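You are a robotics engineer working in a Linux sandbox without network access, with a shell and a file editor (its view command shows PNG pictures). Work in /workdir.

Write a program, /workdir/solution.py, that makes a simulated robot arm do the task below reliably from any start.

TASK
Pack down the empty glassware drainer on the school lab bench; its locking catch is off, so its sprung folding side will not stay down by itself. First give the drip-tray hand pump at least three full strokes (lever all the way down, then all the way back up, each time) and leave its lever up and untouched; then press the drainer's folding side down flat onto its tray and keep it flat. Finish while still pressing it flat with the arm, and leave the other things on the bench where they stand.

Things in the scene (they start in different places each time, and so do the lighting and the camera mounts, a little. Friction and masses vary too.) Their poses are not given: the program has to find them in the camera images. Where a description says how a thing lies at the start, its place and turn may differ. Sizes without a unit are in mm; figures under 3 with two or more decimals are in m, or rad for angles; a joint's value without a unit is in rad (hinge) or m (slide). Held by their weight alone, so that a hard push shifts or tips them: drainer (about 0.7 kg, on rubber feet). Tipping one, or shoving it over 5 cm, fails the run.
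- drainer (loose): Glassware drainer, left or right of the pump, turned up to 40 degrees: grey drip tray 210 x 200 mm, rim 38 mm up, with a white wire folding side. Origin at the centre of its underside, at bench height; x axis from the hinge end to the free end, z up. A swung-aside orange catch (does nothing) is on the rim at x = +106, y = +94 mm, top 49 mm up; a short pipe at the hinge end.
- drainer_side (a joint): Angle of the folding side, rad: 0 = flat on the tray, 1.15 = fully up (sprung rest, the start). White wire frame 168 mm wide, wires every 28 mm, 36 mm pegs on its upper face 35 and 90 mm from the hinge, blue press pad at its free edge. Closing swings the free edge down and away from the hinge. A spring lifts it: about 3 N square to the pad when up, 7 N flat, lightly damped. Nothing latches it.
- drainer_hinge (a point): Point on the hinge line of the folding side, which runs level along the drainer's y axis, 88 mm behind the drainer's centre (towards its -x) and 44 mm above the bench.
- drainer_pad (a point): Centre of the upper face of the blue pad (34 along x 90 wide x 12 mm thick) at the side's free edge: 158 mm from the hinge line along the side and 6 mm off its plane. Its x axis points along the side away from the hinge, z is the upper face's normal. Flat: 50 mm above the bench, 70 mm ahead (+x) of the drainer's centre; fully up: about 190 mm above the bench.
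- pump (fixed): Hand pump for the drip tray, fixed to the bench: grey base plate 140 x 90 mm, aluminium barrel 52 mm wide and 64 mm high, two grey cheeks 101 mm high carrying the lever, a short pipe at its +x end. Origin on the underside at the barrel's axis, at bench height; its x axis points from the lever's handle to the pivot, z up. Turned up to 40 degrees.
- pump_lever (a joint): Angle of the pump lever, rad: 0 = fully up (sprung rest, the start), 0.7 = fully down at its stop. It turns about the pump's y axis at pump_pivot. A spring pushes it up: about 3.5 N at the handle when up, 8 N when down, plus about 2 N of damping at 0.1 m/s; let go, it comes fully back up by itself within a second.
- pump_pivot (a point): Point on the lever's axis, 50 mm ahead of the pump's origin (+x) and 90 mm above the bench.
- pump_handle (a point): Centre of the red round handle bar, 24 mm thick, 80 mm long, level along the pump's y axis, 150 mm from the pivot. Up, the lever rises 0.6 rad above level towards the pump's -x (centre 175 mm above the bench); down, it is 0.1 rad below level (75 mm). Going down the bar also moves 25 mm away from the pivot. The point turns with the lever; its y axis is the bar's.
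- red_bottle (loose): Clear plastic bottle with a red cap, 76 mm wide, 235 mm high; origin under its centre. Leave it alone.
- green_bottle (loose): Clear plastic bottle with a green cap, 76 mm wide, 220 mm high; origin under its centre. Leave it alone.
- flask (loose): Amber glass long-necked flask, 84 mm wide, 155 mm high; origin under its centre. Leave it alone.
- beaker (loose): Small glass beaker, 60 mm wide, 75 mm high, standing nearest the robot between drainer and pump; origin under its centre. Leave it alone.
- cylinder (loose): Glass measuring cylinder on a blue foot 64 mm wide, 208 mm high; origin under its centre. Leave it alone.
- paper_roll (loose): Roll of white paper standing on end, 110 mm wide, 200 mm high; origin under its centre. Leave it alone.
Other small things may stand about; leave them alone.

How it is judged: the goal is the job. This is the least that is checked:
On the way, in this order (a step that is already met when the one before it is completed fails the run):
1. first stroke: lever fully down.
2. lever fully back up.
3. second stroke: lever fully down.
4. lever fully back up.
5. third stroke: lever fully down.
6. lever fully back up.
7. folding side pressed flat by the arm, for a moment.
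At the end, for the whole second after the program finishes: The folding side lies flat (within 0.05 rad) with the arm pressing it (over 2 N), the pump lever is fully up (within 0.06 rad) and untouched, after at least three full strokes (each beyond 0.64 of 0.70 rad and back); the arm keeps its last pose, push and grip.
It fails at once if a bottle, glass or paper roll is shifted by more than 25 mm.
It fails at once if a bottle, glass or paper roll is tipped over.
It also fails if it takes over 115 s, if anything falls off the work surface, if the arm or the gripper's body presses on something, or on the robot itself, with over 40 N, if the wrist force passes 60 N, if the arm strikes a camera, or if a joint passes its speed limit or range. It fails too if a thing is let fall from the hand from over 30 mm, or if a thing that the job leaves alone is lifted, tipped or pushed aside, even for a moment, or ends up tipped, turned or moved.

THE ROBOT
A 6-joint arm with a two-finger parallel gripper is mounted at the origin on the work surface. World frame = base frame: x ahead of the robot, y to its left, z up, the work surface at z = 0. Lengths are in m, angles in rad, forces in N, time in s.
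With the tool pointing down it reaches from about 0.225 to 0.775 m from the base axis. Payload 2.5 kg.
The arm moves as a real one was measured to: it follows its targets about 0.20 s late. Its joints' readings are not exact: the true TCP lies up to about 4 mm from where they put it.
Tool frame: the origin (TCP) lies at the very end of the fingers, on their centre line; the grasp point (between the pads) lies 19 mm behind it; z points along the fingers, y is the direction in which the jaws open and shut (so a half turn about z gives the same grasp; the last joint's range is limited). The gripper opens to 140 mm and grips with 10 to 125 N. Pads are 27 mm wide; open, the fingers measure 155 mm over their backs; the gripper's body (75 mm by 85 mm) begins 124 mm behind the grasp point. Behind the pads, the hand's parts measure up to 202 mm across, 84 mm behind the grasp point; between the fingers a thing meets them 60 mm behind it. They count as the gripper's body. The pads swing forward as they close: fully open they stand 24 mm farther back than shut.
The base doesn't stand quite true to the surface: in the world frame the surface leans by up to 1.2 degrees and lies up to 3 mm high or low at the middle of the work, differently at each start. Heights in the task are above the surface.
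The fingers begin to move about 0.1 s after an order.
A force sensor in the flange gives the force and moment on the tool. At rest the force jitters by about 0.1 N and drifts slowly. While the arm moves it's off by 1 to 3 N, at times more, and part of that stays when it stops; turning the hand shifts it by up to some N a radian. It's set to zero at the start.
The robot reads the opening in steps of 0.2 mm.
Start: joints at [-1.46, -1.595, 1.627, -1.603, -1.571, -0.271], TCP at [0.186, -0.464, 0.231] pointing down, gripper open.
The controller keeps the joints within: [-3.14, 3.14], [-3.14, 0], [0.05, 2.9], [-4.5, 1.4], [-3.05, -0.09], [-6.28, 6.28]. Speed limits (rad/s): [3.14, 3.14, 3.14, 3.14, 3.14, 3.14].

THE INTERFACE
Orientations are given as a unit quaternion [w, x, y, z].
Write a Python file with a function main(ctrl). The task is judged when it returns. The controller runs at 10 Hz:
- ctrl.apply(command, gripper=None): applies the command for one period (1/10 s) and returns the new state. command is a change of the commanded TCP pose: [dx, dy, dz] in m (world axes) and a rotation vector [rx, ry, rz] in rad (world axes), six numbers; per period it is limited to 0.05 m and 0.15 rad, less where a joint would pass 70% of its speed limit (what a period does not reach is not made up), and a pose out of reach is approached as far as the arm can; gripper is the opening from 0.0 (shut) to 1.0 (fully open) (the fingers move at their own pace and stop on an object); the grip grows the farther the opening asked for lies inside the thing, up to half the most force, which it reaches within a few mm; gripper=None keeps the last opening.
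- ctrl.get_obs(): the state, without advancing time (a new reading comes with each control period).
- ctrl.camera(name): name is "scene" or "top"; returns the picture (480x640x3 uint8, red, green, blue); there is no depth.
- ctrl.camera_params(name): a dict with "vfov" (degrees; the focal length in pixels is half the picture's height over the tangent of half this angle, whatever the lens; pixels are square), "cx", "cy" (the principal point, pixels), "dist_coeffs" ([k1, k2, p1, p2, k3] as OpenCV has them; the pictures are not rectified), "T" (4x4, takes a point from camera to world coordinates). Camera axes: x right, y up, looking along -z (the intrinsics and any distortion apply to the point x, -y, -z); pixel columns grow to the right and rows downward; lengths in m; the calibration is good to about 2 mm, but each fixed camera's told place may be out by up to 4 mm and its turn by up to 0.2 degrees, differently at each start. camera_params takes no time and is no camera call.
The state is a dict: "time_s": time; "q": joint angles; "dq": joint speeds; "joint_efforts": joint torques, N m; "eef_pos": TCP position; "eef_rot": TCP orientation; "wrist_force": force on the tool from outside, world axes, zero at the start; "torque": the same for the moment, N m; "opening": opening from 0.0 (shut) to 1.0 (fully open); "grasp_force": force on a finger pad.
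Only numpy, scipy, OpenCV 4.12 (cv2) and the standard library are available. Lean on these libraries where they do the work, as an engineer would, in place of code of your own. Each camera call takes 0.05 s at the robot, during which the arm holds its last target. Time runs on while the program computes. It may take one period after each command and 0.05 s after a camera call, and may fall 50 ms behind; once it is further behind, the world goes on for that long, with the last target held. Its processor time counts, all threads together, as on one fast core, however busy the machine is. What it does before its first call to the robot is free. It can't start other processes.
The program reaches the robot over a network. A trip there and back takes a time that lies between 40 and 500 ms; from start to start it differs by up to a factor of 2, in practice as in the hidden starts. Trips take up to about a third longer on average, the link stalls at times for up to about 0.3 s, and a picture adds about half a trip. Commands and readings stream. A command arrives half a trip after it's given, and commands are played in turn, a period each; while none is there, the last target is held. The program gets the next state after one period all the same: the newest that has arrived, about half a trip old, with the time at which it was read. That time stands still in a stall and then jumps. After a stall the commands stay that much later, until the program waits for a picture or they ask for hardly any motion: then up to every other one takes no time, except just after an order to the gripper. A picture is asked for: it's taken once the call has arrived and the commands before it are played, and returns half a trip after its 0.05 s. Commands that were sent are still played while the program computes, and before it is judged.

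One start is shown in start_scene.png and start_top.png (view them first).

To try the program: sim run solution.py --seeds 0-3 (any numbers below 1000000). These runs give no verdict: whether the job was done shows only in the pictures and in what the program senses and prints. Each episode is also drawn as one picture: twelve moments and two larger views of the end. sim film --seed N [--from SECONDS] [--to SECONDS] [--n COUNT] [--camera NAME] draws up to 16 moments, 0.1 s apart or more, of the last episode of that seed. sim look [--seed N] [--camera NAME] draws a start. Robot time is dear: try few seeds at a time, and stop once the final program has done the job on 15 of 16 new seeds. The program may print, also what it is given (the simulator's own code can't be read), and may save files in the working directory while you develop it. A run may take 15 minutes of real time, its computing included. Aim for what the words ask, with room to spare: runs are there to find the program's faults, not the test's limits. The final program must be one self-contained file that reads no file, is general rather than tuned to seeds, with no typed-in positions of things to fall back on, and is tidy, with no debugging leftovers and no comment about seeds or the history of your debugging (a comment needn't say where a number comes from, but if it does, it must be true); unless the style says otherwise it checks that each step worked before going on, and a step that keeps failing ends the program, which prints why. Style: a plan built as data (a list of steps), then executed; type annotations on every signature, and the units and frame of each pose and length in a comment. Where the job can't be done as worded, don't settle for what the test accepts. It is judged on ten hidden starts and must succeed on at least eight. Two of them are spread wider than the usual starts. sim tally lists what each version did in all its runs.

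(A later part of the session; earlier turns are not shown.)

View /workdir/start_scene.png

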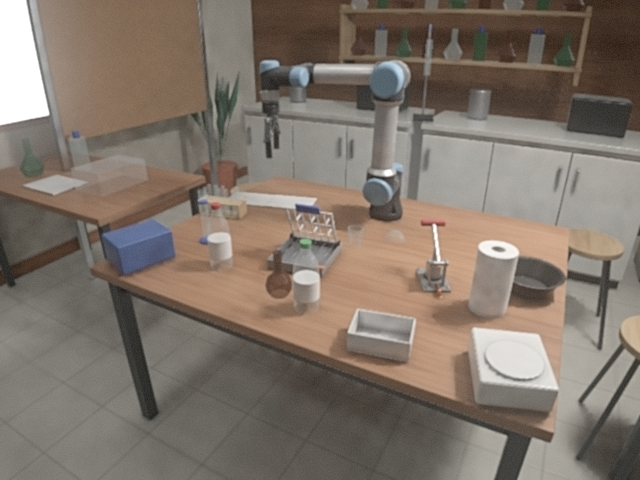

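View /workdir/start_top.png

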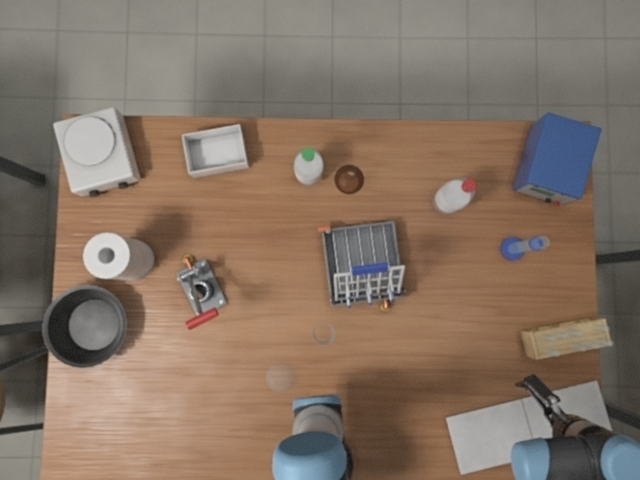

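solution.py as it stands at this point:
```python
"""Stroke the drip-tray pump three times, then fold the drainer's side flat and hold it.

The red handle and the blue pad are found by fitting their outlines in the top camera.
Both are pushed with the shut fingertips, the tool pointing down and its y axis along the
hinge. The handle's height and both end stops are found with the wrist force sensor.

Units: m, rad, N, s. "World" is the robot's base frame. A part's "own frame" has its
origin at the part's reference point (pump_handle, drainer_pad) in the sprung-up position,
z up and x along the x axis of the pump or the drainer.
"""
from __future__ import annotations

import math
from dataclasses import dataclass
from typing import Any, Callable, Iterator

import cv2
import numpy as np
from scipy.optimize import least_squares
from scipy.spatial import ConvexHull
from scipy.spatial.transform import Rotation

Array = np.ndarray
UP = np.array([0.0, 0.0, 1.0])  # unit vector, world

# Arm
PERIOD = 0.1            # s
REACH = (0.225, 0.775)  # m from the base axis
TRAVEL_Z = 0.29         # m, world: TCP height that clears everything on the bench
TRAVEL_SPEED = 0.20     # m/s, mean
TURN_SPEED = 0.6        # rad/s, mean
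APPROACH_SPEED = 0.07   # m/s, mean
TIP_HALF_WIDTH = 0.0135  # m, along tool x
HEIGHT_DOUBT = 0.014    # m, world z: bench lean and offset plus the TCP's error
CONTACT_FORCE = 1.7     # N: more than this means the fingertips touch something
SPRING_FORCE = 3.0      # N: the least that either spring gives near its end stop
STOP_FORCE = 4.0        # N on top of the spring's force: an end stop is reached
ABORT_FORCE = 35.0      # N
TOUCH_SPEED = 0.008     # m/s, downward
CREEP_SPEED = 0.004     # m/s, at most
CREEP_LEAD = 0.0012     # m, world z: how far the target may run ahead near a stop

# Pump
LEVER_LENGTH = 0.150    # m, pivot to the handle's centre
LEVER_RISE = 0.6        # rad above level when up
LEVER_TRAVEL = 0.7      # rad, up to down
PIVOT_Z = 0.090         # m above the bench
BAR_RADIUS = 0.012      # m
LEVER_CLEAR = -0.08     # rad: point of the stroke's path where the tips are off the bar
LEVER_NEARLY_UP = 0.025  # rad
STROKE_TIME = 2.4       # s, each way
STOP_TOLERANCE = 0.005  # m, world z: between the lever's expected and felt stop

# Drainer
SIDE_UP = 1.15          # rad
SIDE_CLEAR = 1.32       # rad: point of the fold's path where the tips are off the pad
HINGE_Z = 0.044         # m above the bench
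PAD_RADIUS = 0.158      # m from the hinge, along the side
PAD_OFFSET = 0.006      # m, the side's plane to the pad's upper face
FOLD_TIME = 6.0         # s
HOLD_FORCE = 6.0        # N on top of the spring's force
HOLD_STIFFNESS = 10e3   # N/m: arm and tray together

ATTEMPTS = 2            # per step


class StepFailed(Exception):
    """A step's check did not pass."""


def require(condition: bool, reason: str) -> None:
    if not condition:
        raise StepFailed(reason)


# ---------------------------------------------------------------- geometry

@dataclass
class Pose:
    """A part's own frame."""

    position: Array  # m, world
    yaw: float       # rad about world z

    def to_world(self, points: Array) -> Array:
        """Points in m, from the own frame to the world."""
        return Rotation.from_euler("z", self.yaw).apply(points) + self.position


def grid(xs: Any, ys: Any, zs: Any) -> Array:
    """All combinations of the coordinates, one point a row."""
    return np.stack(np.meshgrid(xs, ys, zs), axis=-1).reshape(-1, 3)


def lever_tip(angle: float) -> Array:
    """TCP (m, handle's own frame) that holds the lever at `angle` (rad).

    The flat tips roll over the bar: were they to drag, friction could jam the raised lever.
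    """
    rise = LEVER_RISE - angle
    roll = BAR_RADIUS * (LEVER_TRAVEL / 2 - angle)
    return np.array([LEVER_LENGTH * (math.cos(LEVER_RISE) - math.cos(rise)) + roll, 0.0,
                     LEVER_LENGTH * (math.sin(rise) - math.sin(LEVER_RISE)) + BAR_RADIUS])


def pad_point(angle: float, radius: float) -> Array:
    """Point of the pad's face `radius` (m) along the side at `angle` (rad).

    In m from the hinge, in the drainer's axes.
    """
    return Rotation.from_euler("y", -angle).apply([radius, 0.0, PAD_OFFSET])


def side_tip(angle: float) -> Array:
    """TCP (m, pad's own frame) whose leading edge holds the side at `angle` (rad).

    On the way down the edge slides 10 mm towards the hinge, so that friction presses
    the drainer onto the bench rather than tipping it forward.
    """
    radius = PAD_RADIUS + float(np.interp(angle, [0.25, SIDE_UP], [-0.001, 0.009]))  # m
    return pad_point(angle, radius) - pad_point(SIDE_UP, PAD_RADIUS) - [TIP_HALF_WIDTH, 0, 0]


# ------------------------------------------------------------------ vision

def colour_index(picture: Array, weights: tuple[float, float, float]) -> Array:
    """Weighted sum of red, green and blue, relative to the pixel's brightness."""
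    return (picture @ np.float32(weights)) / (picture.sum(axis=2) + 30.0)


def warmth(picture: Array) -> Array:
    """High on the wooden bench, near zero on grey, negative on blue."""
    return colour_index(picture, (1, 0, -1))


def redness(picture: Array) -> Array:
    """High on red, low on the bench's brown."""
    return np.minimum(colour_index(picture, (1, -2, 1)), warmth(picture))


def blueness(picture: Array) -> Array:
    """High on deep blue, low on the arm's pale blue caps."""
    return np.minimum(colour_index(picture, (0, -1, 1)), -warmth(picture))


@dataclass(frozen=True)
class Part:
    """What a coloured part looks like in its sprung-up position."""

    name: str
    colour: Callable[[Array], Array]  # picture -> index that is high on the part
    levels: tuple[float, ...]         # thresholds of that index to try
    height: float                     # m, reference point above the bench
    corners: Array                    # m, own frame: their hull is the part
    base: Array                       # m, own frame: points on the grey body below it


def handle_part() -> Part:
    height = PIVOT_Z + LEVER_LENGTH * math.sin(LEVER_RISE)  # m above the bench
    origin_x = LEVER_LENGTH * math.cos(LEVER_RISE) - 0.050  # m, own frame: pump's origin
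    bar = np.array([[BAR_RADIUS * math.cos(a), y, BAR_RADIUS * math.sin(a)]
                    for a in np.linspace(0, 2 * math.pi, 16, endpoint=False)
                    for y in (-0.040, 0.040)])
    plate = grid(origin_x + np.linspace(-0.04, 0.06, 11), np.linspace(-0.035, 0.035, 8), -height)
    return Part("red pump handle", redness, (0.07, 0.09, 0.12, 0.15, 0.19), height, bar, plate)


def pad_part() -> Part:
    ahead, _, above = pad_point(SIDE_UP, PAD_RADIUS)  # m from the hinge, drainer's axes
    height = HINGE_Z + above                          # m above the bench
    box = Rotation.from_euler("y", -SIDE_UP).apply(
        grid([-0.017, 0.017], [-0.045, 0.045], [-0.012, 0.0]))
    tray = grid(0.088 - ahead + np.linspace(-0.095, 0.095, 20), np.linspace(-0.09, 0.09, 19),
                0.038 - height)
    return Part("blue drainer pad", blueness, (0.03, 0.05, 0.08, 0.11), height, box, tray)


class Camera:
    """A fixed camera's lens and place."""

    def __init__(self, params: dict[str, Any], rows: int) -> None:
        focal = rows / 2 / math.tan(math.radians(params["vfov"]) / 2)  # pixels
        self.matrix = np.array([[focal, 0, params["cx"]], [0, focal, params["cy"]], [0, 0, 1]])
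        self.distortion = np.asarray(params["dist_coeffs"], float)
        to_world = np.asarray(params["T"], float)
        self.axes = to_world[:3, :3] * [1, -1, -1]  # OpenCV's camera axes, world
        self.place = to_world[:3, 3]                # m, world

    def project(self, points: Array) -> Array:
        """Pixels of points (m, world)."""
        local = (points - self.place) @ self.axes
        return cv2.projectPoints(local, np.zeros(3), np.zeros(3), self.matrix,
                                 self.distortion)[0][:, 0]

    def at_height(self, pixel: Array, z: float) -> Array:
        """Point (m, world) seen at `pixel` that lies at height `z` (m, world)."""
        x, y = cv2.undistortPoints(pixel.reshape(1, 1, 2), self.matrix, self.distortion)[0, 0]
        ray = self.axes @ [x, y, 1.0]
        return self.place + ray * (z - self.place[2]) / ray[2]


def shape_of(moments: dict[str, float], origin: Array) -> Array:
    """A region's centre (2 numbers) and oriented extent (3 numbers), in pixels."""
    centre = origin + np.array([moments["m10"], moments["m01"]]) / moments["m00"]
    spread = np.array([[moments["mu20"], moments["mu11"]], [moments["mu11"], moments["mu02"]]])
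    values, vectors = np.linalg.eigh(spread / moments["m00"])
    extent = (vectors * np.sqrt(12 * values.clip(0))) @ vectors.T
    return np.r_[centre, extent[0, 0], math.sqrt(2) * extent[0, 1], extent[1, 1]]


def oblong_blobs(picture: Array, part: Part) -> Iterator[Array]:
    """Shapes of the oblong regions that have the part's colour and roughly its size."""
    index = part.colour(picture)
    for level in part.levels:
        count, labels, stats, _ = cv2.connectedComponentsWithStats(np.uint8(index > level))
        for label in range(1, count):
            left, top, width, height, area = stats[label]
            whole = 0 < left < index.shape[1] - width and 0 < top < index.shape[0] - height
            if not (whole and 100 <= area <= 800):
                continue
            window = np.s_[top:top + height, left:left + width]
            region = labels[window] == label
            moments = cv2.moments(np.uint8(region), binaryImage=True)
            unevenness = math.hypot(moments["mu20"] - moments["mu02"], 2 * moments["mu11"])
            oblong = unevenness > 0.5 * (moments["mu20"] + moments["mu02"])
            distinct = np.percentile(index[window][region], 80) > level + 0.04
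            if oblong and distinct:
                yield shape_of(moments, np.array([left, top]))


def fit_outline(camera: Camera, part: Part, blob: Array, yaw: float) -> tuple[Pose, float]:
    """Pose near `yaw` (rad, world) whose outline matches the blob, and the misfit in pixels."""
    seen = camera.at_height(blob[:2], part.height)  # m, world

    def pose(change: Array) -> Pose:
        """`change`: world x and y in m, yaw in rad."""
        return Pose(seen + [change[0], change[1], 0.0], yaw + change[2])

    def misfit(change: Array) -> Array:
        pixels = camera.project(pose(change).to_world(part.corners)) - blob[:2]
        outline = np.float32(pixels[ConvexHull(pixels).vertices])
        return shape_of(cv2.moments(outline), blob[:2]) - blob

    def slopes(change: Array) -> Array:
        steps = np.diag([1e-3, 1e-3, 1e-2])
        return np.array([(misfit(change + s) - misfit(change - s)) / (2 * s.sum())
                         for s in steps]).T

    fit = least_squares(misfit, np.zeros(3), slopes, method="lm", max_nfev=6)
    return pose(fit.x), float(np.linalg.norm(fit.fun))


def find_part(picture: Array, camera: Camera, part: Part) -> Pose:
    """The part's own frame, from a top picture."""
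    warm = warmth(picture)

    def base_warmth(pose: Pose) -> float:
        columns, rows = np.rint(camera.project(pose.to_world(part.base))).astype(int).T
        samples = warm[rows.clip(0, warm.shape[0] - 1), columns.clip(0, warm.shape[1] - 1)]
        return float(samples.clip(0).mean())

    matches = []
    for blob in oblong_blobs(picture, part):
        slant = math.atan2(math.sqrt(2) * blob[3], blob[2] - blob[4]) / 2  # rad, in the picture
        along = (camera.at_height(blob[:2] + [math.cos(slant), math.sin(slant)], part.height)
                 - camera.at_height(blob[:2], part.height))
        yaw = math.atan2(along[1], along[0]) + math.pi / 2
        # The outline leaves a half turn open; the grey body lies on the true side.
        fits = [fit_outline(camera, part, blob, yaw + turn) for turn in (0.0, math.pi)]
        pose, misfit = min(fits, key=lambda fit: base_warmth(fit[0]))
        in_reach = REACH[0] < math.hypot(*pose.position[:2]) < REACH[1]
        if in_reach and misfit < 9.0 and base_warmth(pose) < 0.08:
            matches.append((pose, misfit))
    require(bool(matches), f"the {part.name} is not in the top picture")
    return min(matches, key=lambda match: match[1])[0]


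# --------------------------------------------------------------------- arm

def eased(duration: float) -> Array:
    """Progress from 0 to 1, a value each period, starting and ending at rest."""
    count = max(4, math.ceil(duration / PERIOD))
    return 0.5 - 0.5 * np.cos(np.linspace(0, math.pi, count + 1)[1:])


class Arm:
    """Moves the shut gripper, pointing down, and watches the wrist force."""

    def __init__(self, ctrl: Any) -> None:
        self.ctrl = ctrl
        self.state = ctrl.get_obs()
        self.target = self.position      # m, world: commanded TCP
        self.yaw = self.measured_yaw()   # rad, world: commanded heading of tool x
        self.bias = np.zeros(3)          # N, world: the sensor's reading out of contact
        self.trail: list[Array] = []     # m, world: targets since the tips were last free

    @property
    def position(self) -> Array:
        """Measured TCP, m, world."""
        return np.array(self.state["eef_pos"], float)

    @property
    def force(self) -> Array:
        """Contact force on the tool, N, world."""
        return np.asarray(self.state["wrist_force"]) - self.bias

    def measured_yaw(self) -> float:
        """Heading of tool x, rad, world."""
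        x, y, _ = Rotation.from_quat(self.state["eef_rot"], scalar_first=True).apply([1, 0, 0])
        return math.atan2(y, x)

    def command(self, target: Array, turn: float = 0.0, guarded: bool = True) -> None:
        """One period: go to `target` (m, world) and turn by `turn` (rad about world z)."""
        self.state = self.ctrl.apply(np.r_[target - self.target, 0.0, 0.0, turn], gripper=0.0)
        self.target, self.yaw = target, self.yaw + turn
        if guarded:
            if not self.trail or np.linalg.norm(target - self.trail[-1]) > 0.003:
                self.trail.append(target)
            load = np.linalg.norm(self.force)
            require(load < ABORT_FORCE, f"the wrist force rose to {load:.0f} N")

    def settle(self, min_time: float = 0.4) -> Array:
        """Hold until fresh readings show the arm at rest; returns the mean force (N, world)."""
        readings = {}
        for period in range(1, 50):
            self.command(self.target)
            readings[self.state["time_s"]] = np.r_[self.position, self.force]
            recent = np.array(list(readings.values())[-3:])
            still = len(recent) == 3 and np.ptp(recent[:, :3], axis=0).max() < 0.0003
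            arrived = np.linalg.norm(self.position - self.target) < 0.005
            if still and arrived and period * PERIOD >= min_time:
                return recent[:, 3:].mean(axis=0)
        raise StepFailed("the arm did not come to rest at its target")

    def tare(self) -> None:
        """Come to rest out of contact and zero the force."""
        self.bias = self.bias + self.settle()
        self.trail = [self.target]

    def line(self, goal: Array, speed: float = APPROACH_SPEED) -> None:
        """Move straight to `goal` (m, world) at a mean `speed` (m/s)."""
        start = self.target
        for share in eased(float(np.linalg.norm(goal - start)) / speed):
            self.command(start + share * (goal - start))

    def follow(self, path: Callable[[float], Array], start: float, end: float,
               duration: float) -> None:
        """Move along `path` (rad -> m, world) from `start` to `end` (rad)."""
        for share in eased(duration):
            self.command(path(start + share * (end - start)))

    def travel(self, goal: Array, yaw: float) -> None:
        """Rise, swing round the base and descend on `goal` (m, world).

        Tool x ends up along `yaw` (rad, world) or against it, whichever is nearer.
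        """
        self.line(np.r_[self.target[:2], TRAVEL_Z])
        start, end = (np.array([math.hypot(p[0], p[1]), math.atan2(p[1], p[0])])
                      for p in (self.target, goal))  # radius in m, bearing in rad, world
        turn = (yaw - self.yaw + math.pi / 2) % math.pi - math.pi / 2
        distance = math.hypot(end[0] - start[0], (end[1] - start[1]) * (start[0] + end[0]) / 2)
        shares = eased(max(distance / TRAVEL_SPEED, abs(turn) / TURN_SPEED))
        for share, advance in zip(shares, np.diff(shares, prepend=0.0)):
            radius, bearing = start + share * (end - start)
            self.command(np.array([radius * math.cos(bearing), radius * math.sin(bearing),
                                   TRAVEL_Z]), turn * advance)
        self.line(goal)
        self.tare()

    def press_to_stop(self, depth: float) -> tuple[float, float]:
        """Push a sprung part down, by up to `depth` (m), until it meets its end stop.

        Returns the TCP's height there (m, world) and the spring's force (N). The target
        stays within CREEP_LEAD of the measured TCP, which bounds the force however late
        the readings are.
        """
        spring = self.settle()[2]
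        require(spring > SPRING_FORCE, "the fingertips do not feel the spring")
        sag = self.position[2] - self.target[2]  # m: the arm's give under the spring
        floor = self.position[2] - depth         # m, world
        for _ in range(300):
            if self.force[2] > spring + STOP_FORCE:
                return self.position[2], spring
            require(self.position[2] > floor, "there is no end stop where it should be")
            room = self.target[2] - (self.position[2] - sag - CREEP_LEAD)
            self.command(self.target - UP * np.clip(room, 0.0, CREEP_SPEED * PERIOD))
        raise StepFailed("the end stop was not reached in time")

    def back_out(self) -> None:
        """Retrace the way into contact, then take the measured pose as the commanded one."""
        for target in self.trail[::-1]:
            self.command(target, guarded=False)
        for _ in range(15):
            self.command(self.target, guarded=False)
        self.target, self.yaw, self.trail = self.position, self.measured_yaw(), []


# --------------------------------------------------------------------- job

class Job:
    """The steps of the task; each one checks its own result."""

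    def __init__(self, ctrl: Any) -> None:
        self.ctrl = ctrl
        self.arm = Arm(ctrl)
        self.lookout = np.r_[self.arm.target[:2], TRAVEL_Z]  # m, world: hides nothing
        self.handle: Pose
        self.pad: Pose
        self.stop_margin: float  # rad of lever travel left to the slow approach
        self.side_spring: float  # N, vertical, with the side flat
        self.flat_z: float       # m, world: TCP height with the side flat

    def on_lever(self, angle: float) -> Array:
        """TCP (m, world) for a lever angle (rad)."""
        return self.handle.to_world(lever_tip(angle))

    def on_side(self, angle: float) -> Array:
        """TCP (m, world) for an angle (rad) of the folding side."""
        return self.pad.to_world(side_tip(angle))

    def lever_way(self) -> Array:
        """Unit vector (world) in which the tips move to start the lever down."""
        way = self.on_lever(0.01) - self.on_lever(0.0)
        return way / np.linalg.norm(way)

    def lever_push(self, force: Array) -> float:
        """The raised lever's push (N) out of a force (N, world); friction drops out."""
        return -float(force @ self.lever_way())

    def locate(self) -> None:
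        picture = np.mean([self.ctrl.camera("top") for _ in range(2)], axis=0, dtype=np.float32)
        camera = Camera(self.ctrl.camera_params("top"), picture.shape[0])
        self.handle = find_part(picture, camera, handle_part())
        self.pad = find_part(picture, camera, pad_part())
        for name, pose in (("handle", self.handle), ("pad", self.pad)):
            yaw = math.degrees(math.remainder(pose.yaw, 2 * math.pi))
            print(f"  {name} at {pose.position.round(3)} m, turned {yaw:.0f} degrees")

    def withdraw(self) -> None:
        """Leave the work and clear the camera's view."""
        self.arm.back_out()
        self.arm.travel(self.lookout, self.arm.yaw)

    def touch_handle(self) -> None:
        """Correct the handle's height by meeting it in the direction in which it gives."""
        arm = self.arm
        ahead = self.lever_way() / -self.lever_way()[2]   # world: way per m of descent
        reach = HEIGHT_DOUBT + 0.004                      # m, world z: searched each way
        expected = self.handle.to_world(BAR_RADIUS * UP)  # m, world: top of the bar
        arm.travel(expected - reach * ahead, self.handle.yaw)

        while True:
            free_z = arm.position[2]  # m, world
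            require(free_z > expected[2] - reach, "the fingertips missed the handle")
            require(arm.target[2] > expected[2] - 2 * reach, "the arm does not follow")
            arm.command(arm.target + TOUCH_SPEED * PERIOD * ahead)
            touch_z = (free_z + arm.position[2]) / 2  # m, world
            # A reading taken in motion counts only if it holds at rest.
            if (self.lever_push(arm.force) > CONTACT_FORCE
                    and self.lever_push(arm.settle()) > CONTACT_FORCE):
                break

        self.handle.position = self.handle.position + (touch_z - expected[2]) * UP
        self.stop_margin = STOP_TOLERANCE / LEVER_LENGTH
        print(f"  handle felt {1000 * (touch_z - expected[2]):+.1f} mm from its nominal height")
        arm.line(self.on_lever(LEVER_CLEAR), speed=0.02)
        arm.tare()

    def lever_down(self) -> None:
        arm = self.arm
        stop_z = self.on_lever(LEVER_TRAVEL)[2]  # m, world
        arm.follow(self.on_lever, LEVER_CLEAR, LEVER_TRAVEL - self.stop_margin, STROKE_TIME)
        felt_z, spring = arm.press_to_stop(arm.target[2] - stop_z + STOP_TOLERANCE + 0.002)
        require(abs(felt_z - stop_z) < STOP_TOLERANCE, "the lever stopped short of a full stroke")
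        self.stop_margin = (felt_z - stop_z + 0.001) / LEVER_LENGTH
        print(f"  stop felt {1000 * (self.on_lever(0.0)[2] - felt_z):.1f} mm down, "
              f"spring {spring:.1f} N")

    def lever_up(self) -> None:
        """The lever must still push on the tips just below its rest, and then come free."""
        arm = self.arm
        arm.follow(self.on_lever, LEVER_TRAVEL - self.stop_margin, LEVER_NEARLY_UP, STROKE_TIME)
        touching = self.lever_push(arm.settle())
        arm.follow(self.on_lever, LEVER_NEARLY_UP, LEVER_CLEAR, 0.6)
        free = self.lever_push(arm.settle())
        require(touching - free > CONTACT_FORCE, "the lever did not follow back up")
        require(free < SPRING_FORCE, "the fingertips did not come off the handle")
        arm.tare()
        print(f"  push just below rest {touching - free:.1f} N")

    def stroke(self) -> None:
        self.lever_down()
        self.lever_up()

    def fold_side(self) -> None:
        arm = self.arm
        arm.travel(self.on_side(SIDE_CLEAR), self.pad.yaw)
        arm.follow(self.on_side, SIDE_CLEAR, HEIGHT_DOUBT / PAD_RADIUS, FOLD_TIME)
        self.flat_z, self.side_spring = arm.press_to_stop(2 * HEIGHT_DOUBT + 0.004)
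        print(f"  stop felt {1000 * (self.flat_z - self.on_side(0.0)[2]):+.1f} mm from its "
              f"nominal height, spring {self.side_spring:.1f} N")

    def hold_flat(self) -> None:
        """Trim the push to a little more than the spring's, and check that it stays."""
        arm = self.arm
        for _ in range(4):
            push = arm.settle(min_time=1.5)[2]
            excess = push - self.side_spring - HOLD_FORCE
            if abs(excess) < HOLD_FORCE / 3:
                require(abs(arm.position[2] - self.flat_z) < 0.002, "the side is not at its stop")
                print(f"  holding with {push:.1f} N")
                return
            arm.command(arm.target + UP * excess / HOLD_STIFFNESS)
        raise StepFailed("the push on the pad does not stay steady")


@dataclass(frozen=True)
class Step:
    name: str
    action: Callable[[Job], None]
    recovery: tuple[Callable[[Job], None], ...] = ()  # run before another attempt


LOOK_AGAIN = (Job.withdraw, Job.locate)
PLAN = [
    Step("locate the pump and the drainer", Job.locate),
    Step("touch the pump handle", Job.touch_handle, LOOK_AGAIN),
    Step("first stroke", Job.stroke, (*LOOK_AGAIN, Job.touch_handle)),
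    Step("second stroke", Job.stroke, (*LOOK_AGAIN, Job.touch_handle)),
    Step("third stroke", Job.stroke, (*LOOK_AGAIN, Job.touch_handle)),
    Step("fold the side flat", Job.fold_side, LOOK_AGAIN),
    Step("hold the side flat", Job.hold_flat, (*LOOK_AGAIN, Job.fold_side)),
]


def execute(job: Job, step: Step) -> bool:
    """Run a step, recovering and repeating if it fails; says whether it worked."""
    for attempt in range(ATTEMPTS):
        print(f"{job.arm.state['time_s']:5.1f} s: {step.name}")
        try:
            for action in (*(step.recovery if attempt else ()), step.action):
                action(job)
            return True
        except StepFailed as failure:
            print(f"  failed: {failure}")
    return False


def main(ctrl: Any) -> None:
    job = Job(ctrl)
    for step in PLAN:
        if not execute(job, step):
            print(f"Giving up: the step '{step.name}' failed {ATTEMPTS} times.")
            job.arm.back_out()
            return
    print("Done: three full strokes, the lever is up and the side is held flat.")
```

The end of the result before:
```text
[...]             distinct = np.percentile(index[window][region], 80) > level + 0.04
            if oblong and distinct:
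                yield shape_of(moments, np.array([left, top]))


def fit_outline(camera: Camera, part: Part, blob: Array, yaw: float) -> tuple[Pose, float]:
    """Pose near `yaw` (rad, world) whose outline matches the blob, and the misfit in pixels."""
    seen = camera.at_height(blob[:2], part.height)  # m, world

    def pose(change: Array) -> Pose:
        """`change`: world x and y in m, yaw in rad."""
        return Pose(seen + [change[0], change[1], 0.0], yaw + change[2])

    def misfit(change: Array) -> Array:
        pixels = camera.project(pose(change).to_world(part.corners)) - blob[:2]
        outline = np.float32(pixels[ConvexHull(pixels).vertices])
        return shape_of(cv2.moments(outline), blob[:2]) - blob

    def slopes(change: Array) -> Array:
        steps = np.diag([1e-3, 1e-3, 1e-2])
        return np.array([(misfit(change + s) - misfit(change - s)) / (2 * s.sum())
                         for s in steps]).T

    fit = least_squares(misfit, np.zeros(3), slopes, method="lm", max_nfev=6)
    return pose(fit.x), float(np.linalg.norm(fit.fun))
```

```bash
cd /workdir; python3 - <<'E'
s=open('solution.py').read()
def rep(a,b):
    global s
    assert s.count(a)==1,a
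    s=s.replace(a,b)
rep('''def handle_part() -> Part:
''','''def handle_part() -> Part:
    """The round bar and the pump's base plate; all points in m, own frame."""
''')
rep('''def pad_part() -> Part:
''','''def pad_part() -> Part:
    """The tilted pad and the tray at rim height; all points in m, own frame."""
''')
rep("# unit vector, world\n","# unit vector, world\n")
rep('''        steps = np.diag([1e-3, 1e-3, 1e-2])''','''        steps = np.diag([1e-3, 1e-3, 1e-2])  # m, m, rad''')
rep('''                     LEVER_LENGTH * (math.sin(rise)''','''                     LEVER_LENGTH * (math.sin(rise)''')
rep("    roll = BAR_RADIUS * (LEVER_TRAVEL / 2 - angle)\n","    roll = BAR_RADIUS * (LEVER_TRAVEL / 2 - angle)  # m, own x\n")
rep("math.sin(slant)], part.height)\n                 - camera.at_height(blob[:2], part.height))","math.sin(slant)], part.height)\n                 - camera.at_height(blob[:2], part.height))  # m, world: the long side")
open('solution.py','w').write(s)
E
sim run solution.py --seeds 5000-5007 > f1.txt; grep -vE "s: |handle at|pad at|printed" f1.txt | cut -c1-150
```

```text
seed 5000: ran (67.71 s, 0.14 s of it while the program computed)
  peaks (forces smoothed over 0.04 s; joint_speed as a share of its limit): {'wrist_N': 21.0, 'joint_speed': 0.2}
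      handle felt +0.8 mm from its nominal height
      stop felt 100.6 mm down, spring 8.5 N
      push just below rest 2.9 N
      stop felt 100.6 mm down, spring 8.5 N
      push just below rest 2.9 N
      stop felt 100.6 mm down, spring 8.5 N
      push just below rest 3.0 N
      stop felt +1.8 mm from its nominal height, spring 6.9 N
      holding with 14.8 N
    Done: three full strokes, the lever is up and the side is held flat.
seed 5001: ran (69.84 s, 0.08 s of it while the program computed)
  peaks (forces smoothed over 0.04 s; joint_speed as a share of its limit): {'wrist_N': 22.57, 'joint_speed': 0.22}
      handle felt +4.8 mm from its nominal height
      stop felt 100.5 mm down, spring 8.4 N
      push just below rest 3.1 N
      stop felt 100.6 mm down, spring 9.0 N
      push just below rest 3.5 N
      stop felt 100.5 mm down, spring 8.6 N
      push just below rest 3.3 N
      stop felt -0.5 mm from its nominal height, spring 7.0 N
      holding with 13.9 N
    Done: three full strokes, the lever is up and the side is held flat.
seed 5002: ran (69.45 s, 0.15 s of it while the program computed)
  peaks (forces smoothed over 0.04 s; joint_speed as a share of its limit): {'wrist_N': 25.35, 'joint_speed': 0.25}
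      handle felt -1.2 mm from its nominal height
      stop felt 100.0 mm down, spring 8.4 N
      push just below rest 3.0 N
      stop felt 100.1 mm down, spring 8.6 N
      push just below rest 3.3 N
      stop felt 100.1 mm down, spring 8.5 N
      push just below rest 3.6 N
      stop felt +4.6 mm from its nominal height, spring 6.6 N
      holding with 13.4 N
    Done: three full strokes, the lever is up and the side is held flat.
seed 5003: ran (70.63 s, 0.14 s of it while the program computed)
  peaks (forces smoothed over 0.04 s; joint_speed as a share of its limit): {'wrist_N': 19.58, 'joint_speed': 0.45}
      handle felt +2.2 mm from its nominal height
      stop felt 100.2 mm down, spring 8.5 N
      push just below rest 3.2 N
      stop felt 100.2 mm down, spring 8.5 N
      push just below rest 3.0 N
      stop felt 100.2 mm down, spring 8.3 N
      push just below rest 3.3 N
      stop felt +1.1 mm from its nominal height, spring 7.3 N
      holding with 13.8 N
    Done: three full strokes, the lever is up and the side is held flat.
seed 5004: ran (68.76 s, 0.18 s of it while the program computed)
  peaks (forces smoothed over 0.04 s; joint_speed as a share of its limit): {'wrist_N': 20.95, 'joint_speed': 0.2}
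      handle felt -1.7 mm from its nominal height
      stop felt 100.9 mm down, spring 8.0 N
      push just below rest 3.0 N
      stop felt 100.8 mm down, spring 8.6 N
      push just below rest 3.2 N
      stop felt 100.9 mm down, spring 8.7 N
      push just below rest 2.9 N
      stop felt +0.4 mm from its nominal height, spring 7.4 N
      holding with 14.4 N
    Done: three full strokes, the lever is up and the side is held flat.
seed 5005: ran (67.41 s, 0.14 s of it while the program computed)
  peaks (forces smoothed over 0.04 s; joint_speed as a share of its limit): {'wrist_N': 23.95, 'joint_speed': 0.31}
      handle felt +3.2 mm from its nominal height
      stop felt 99.8 mm down, spring 8.3 N
      push just below rest 3.0 N
      stop felt 99.9 mm down, spring 8.6 N
      push just below rest 3.1 N
      stop felt 99.8 mm down, spring 8.3 N
      push just below rest 3.1 N
      stop felt +4.2 mm from its nominal height, spring 7.1 N
      holding with 13.8 N
    Done: three full strokes, the lever is up and the side is held flat.
seed 5006: ran (72.28 s, 0.14 s of it while the program computed)
  peaks (forces smoothed over 0.04 s; joint_speed as a share of its limit): {'wrist_N': 21.13, 'joint_speed': 0.18}
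      handle felt -0.5 mm from its nominal height
      stop felt 100.7 mm down, spring 8.4 N
      push just below rest 2.8 N
      stop felt 100.7 mm down, spring 9.0 N
      push just below rest 2.9 N
      stop felt 100.8 mm down, spring 8.6 N
      push just below rest 3.2 N
      stop felt +3.0 mm from its nominal height, spring 7.1 N
      holding with 14.1 N
    Done: three full strokes, the lever is up and the side is held flat.
seed 5007: ran (66.97 s, 0.14 s of it while the program computed)
  peaks (forces smoothed over 0.04 s; joint_speed as a share of its limit): {'wrist_N': 22.86, 'joint_speed': 0.38}
      handle felt +3.1 mm from its nominal height
      stop felt 100.1 mm down, spring 8.5 N
      push just below rest 3.3 N
      stop felt 100.2 mm down, spring 8.4 N
      push just below rest 3.1 N
      stop felt 100.0 mm down, spring 8.3 N
      push just below rest 3.0 N
      stop felt +6.6 mm from its nominal height, spring 6.7 N
      holding with 13.4 N
    Done: three full strokes, the lever is up and the side is held flat.
seed 5000 drawn, picture: /workdir/pics/film_33_5000.png
seed 5001 drawn, picture: /workdir/pics/film_33_5001.png
seed 5002 drawn, picture: /workdir/pics/film_33_5002.png
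seed 5003 drawn, picture: /workdir/pics/film_33_5003.png
seed 5004 drawn, picture: /workdir/pics/film_33_5004.png
seed 5005 drawn, picture: /workdir/pics/film_33_5005.png
seed 5006 drawn, picture: /workdir/pics/film_33_5006.png
seed 5007 drawn, picture: /workdir/pics/film_33_5007.png
8 run
```

```bash
cd /workdir; sim run solution.py --seeds 5008-5015 > f2.txt; grep -E "ran|stopped|peaks|fail|Giving|Done|nominal|holding" f2.txt | cut -c1-140; cat f1.txt f2.txt | grep -oE "felt [0-9.]+ mm down" | sort -k2 -n | sed -n '1p;$p'
cat > fin.py <<'E'
import glob,subprocess,cv2,numpy as np
T=[]
for s in range(5000,5016):
    film=cv2.imread(glob.glob(f'pics/film_*_{s}.png')[-1]); row=[]
    for n,x,c in(('top',0,np.s_[90:370,30:580]),('scene',600,np.s_[130:410,100:550])):
        f=subprocess.check_output(['sim','look','--seed',str(s),'--camera',n],text=True).split()[-1]
        a=cv2.resize(cv2.imread(f),(600,450),interpolation=cv2.INTER_AREA); b=film[675:1125,x:x+600]
        row.append(np.dstack([a[...,1],a[...,1],b[...,1]])[c] if n=='top' else (b[c]))
        if n=='scene': row.append(np.dstack([a[...,1],a[...,1],b[...,1]])[c])
    T.append(np.hstack(row))
for k in(0,1): cv2.imwrite(f'z{k}.png',np.vstack(T[8*k:8*k+8]))
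E
python3 fin.py; sim tally
```

View /workdir/z0.png

View /workdir/z1.png

```text
seed 5008: ran (66.44 s, 0.14 s of it while the program computed)
  peaks (forces smoothed over 0.04 s; joint_speed as a share of its limit): {'wrist_N': 20.74, 'joint_speed': 0.19}
      handle felt -2.7 mm from its nominal height
      stop felt +1.1 mm from its nominal height, spring 7.8 N
      holding with 14.8 N
    Done: three full strokes, the lever is up and the side is held flat.
seed 5009: ran (69.18 s, 0.2 s of it while the program computed)
  peaks (forces smoothed over 0.04 s; joint_speed as a share of its limit): {'wrist_N': 22.22, 'joint_speed': 0.33}
      handle felt -2.6 mm from its nominal height
      stop felt +3.8 mm from its nominal height, spring 6.9 N
      holding with 14.5 N
    Done: three full strokes, the lever is up and the side is held flat.
seed 5010: ran (65.22 s, 0.14 s of it while the program computed)
  peaks (forces smoothed over 0.04 s; joint_speed as a share of its limit): {'wrist_N': 24.01, 'joint_speed': 0.19}
      handle felt +4.9 mm from its nominal height
      stop felt +7.8 mm from its nominal height, spring 6.6 N
      holding with 13.5 N
    Done: three full strokes, the lever is up and the side is held flat.
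seed 5011: ran (73.4 s, 0.12 s of it while the program computed)
  peaks (forces smoothed over 0.04 s; joint_speed as a share of its limit): {'wrist_N': 21.62, 'joint_speed': 0.3}
      handle felt +2.3 mm from its nominal height
      stop felt -0.3 mm from its nominal height, spring 7.1 N
      holding with 14.2 N
    Done: three full strokes, the lever is up and the side is held flat.
seed 5012: ran (70.34 s, 0.15 s of it while the program computed)
  peaks (forces smoothed over 0.04 s; joint_speed as a share of its limit): {'wrist_N': 25.57, 'joint_speed': 0.2}
      handle felt -1.0 mm from its nominal height
      stop felt +0.8 mm from its nominal height, spring 7.1 N
      holding with 13.7 N
    Done: three full strokes, the lever is up and the side is held flat.
seed 5013: ran (65.91 s, 0.14 s of it while the program computed)
  peaks (forces smoothed over 0.04 s; joint_speed as a share of its limit): {'wrist_N': 20.98, 'joint_speed': 0.19}
      handle felt +1.8 mm from its nominal height
      stop felt +6.7 mm from its nominal height, spring 7.0 N
      holding with 13.7 N
    Done: three full strokes, the lever is up and the side is held flat.
seed 5014: ran (64.35 s, 0.12 s of it while the program computed)
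  peaks (forces smoothed over 0.04 s; joint_speed as a share of its limit): {'wrist_N': 25.74, 'joint_speed': 0.21}
      handle felt +3.3 mm from its nominal height
      stop felt +2.3 mm from its nominal height, spring 6.4 N
      holding with 13.2 N
    Done: three full strokes, the lever is up and the side is held flat.
seed 5015: ran (75.48 s, 0.17 s of it while the program computed)
  peaks (forces smoothed over 0.04 s; joint_speed as a share of its limit): {'wrist_N': 20.12, 'joint_speed': 0.19}
      handle felt +0.1 mm from its nominal height
      stop felt -0.3 mm from its nominal height, spring 7.2 N
      holding with 14.1 N
    Done: three full strokes, the lever is up and the side is held flat.
felt 99.5 mm down
felt 101.1 mm down
version 1, grab.py: 2 runs, on seeds 0-1; peak wrist force 0 N, highest fall 0 mm, largest shift of a thing to be left alone 0 mm
version 2, grab.py: 12 runs, on seeds 2-13; peak wrist force 0 N, highest fall 0 mm, largest shift of a thing to be left alone 0 mm
version 3, probe.py: 1 runs, on seeds 3; peak wrist force 0 N, highest fall 0 mm, largest shift of a thing to be left alone 0 mm
version 4, probe.py: 1 runs, on seeds 3; peak wrist force 22 N, highest fall 0 mm, largest shift of a thing to be left alone 0 mm
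version 5, dev.py: 4 runs, on seeds 0,4,10,12; peak wrist force 25 N, highest fall 0 mm, largest shift of a thing to be left alone 0 mm
version 6, dev.py: 4 runs, on seeds 111,126,147,170; peak wrist force 23 N, highest fall 0 mm, largest shift of a thing to be left alone 0 mm
version 7, fault.py: 1 runs, on seeds 5; peak wrist force 19 N, highest fall 0 mm, largest shift of a thing to be left alone 0 mm
version 8, solution.py as it stands: 16 runs, on seeds 5000-5015; peak wrist force 26 N, highest fall 0 mm, largest shift of a thing to be left alone 0 mm
```

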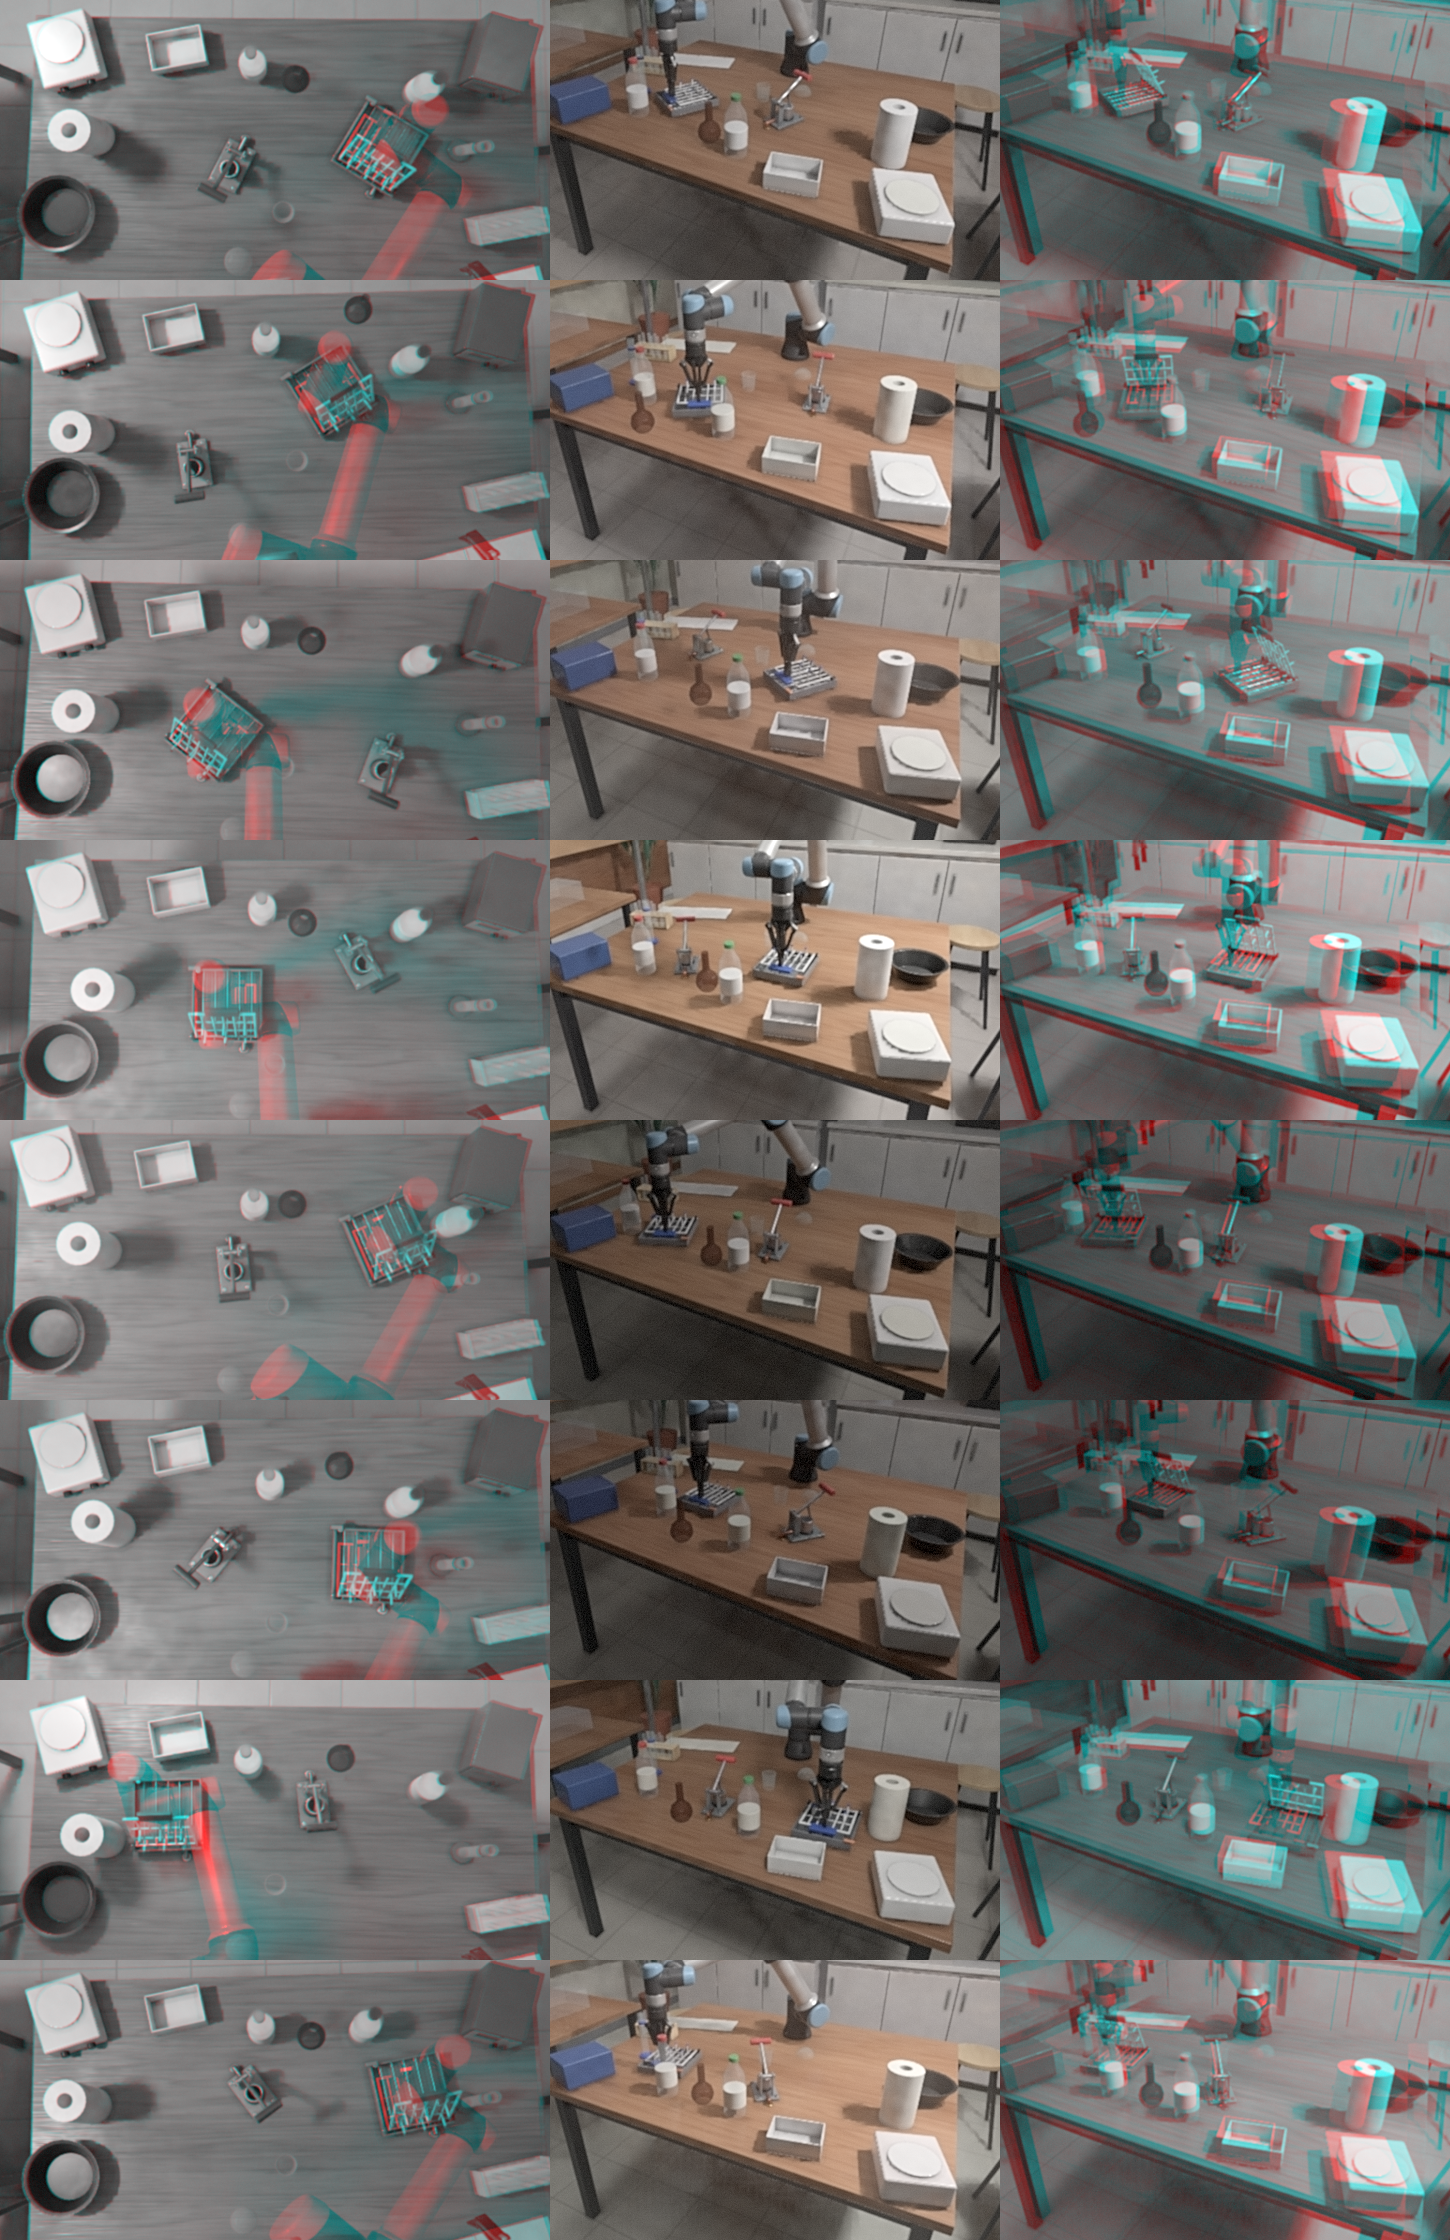

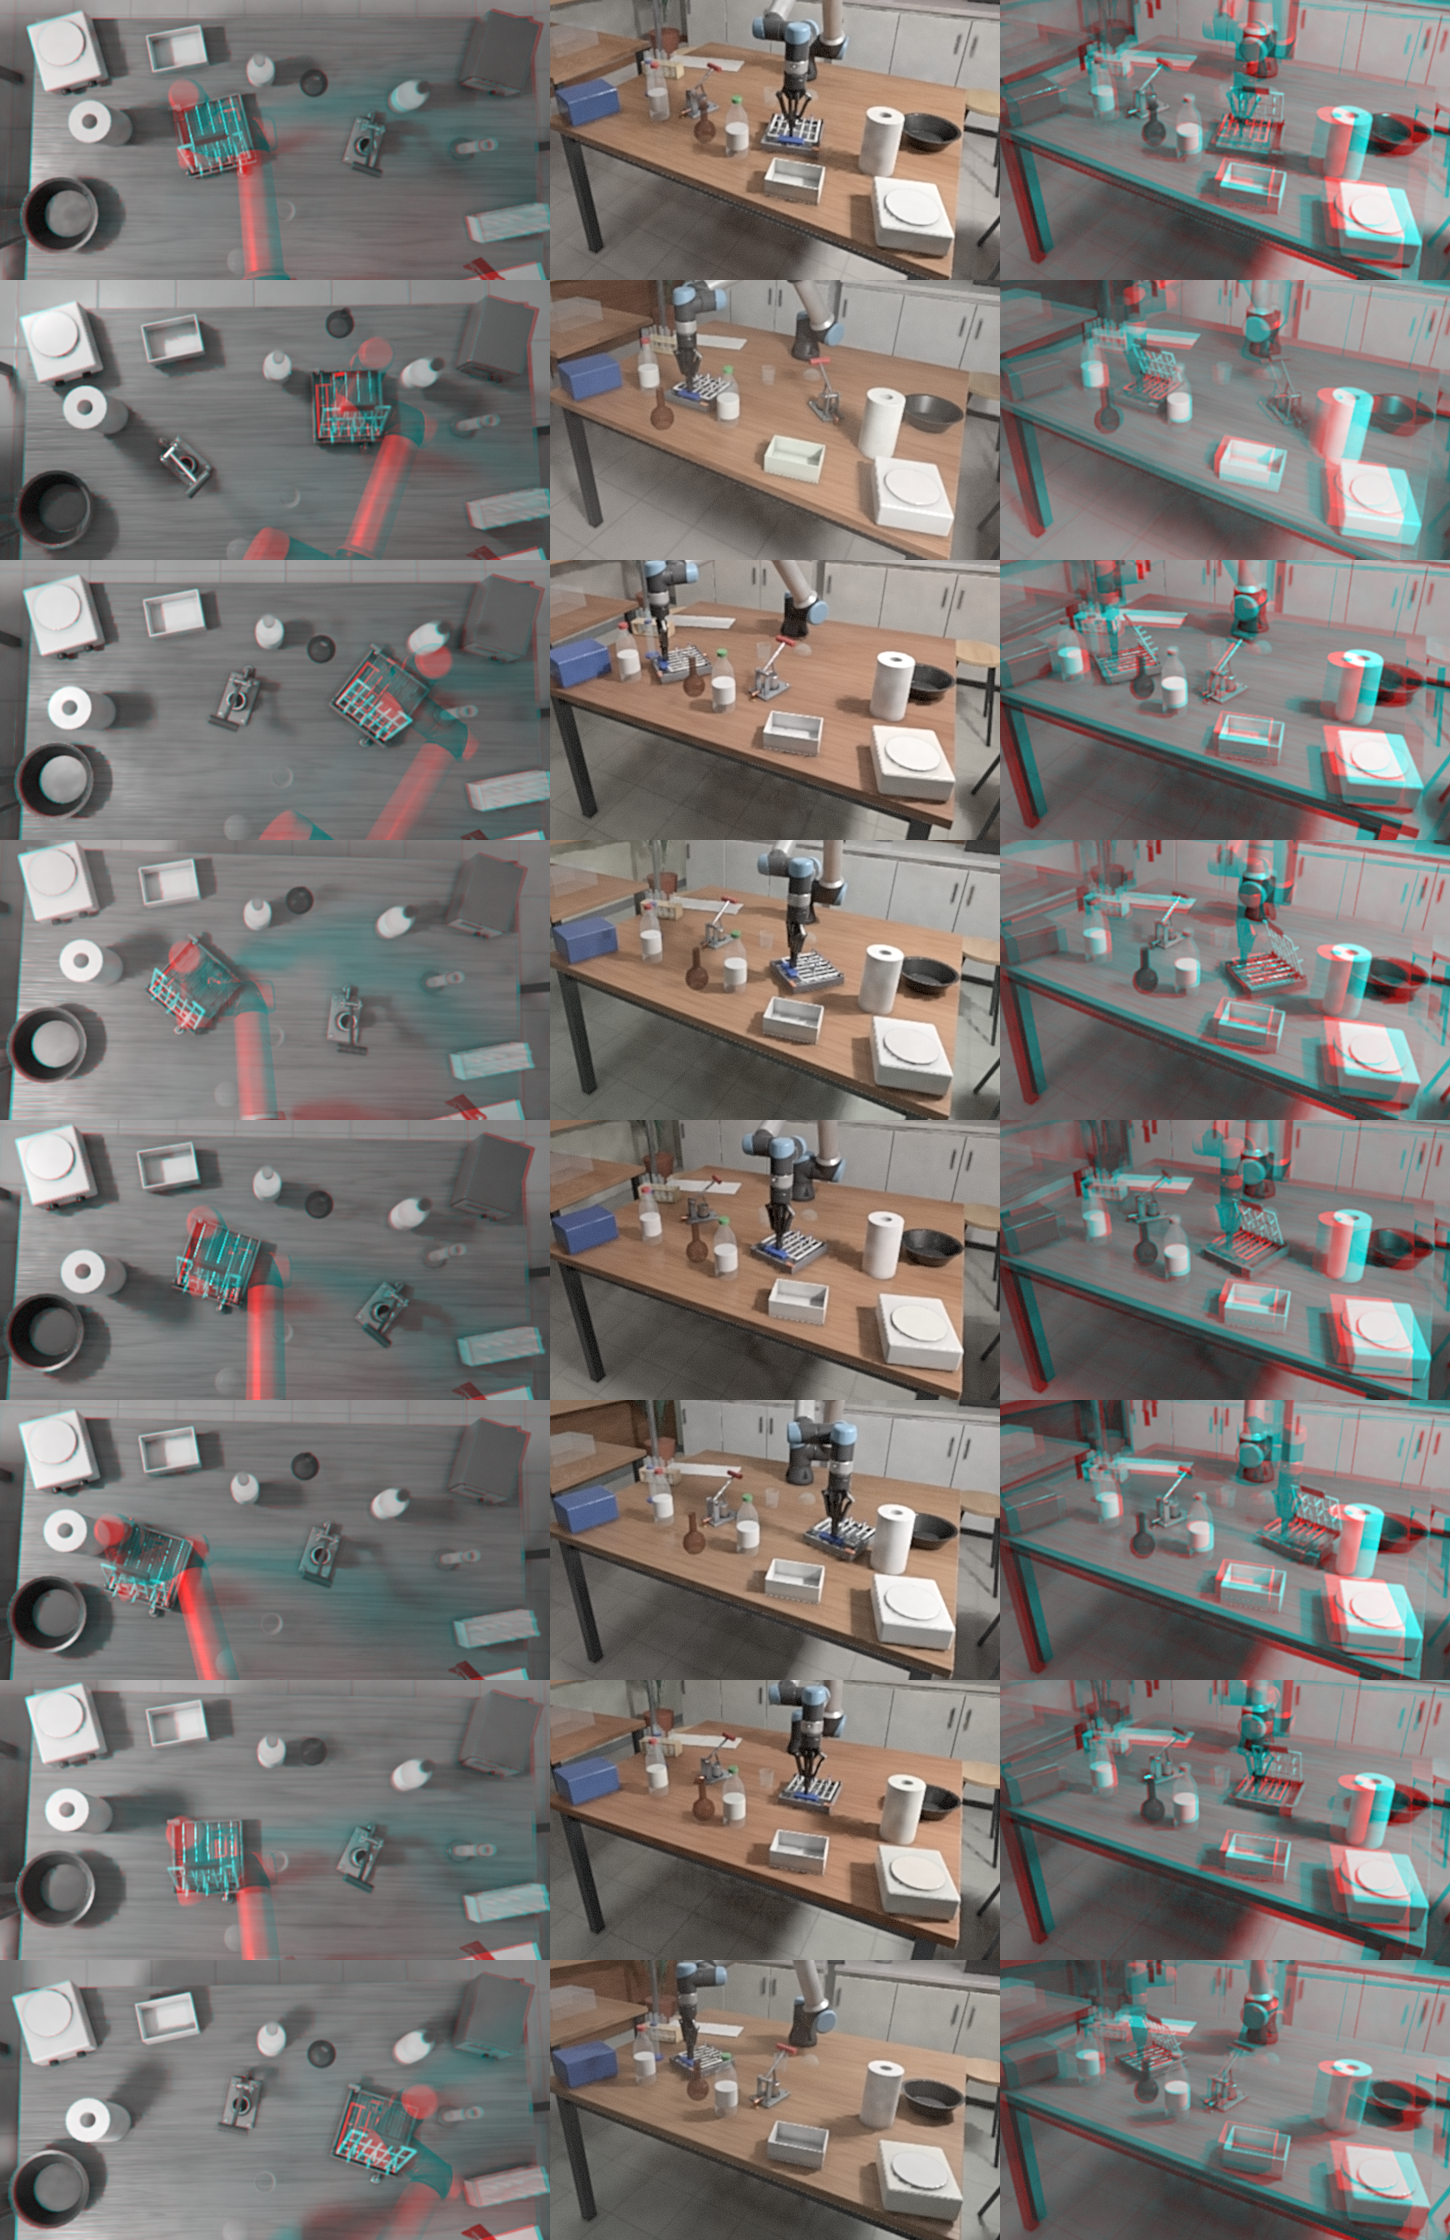

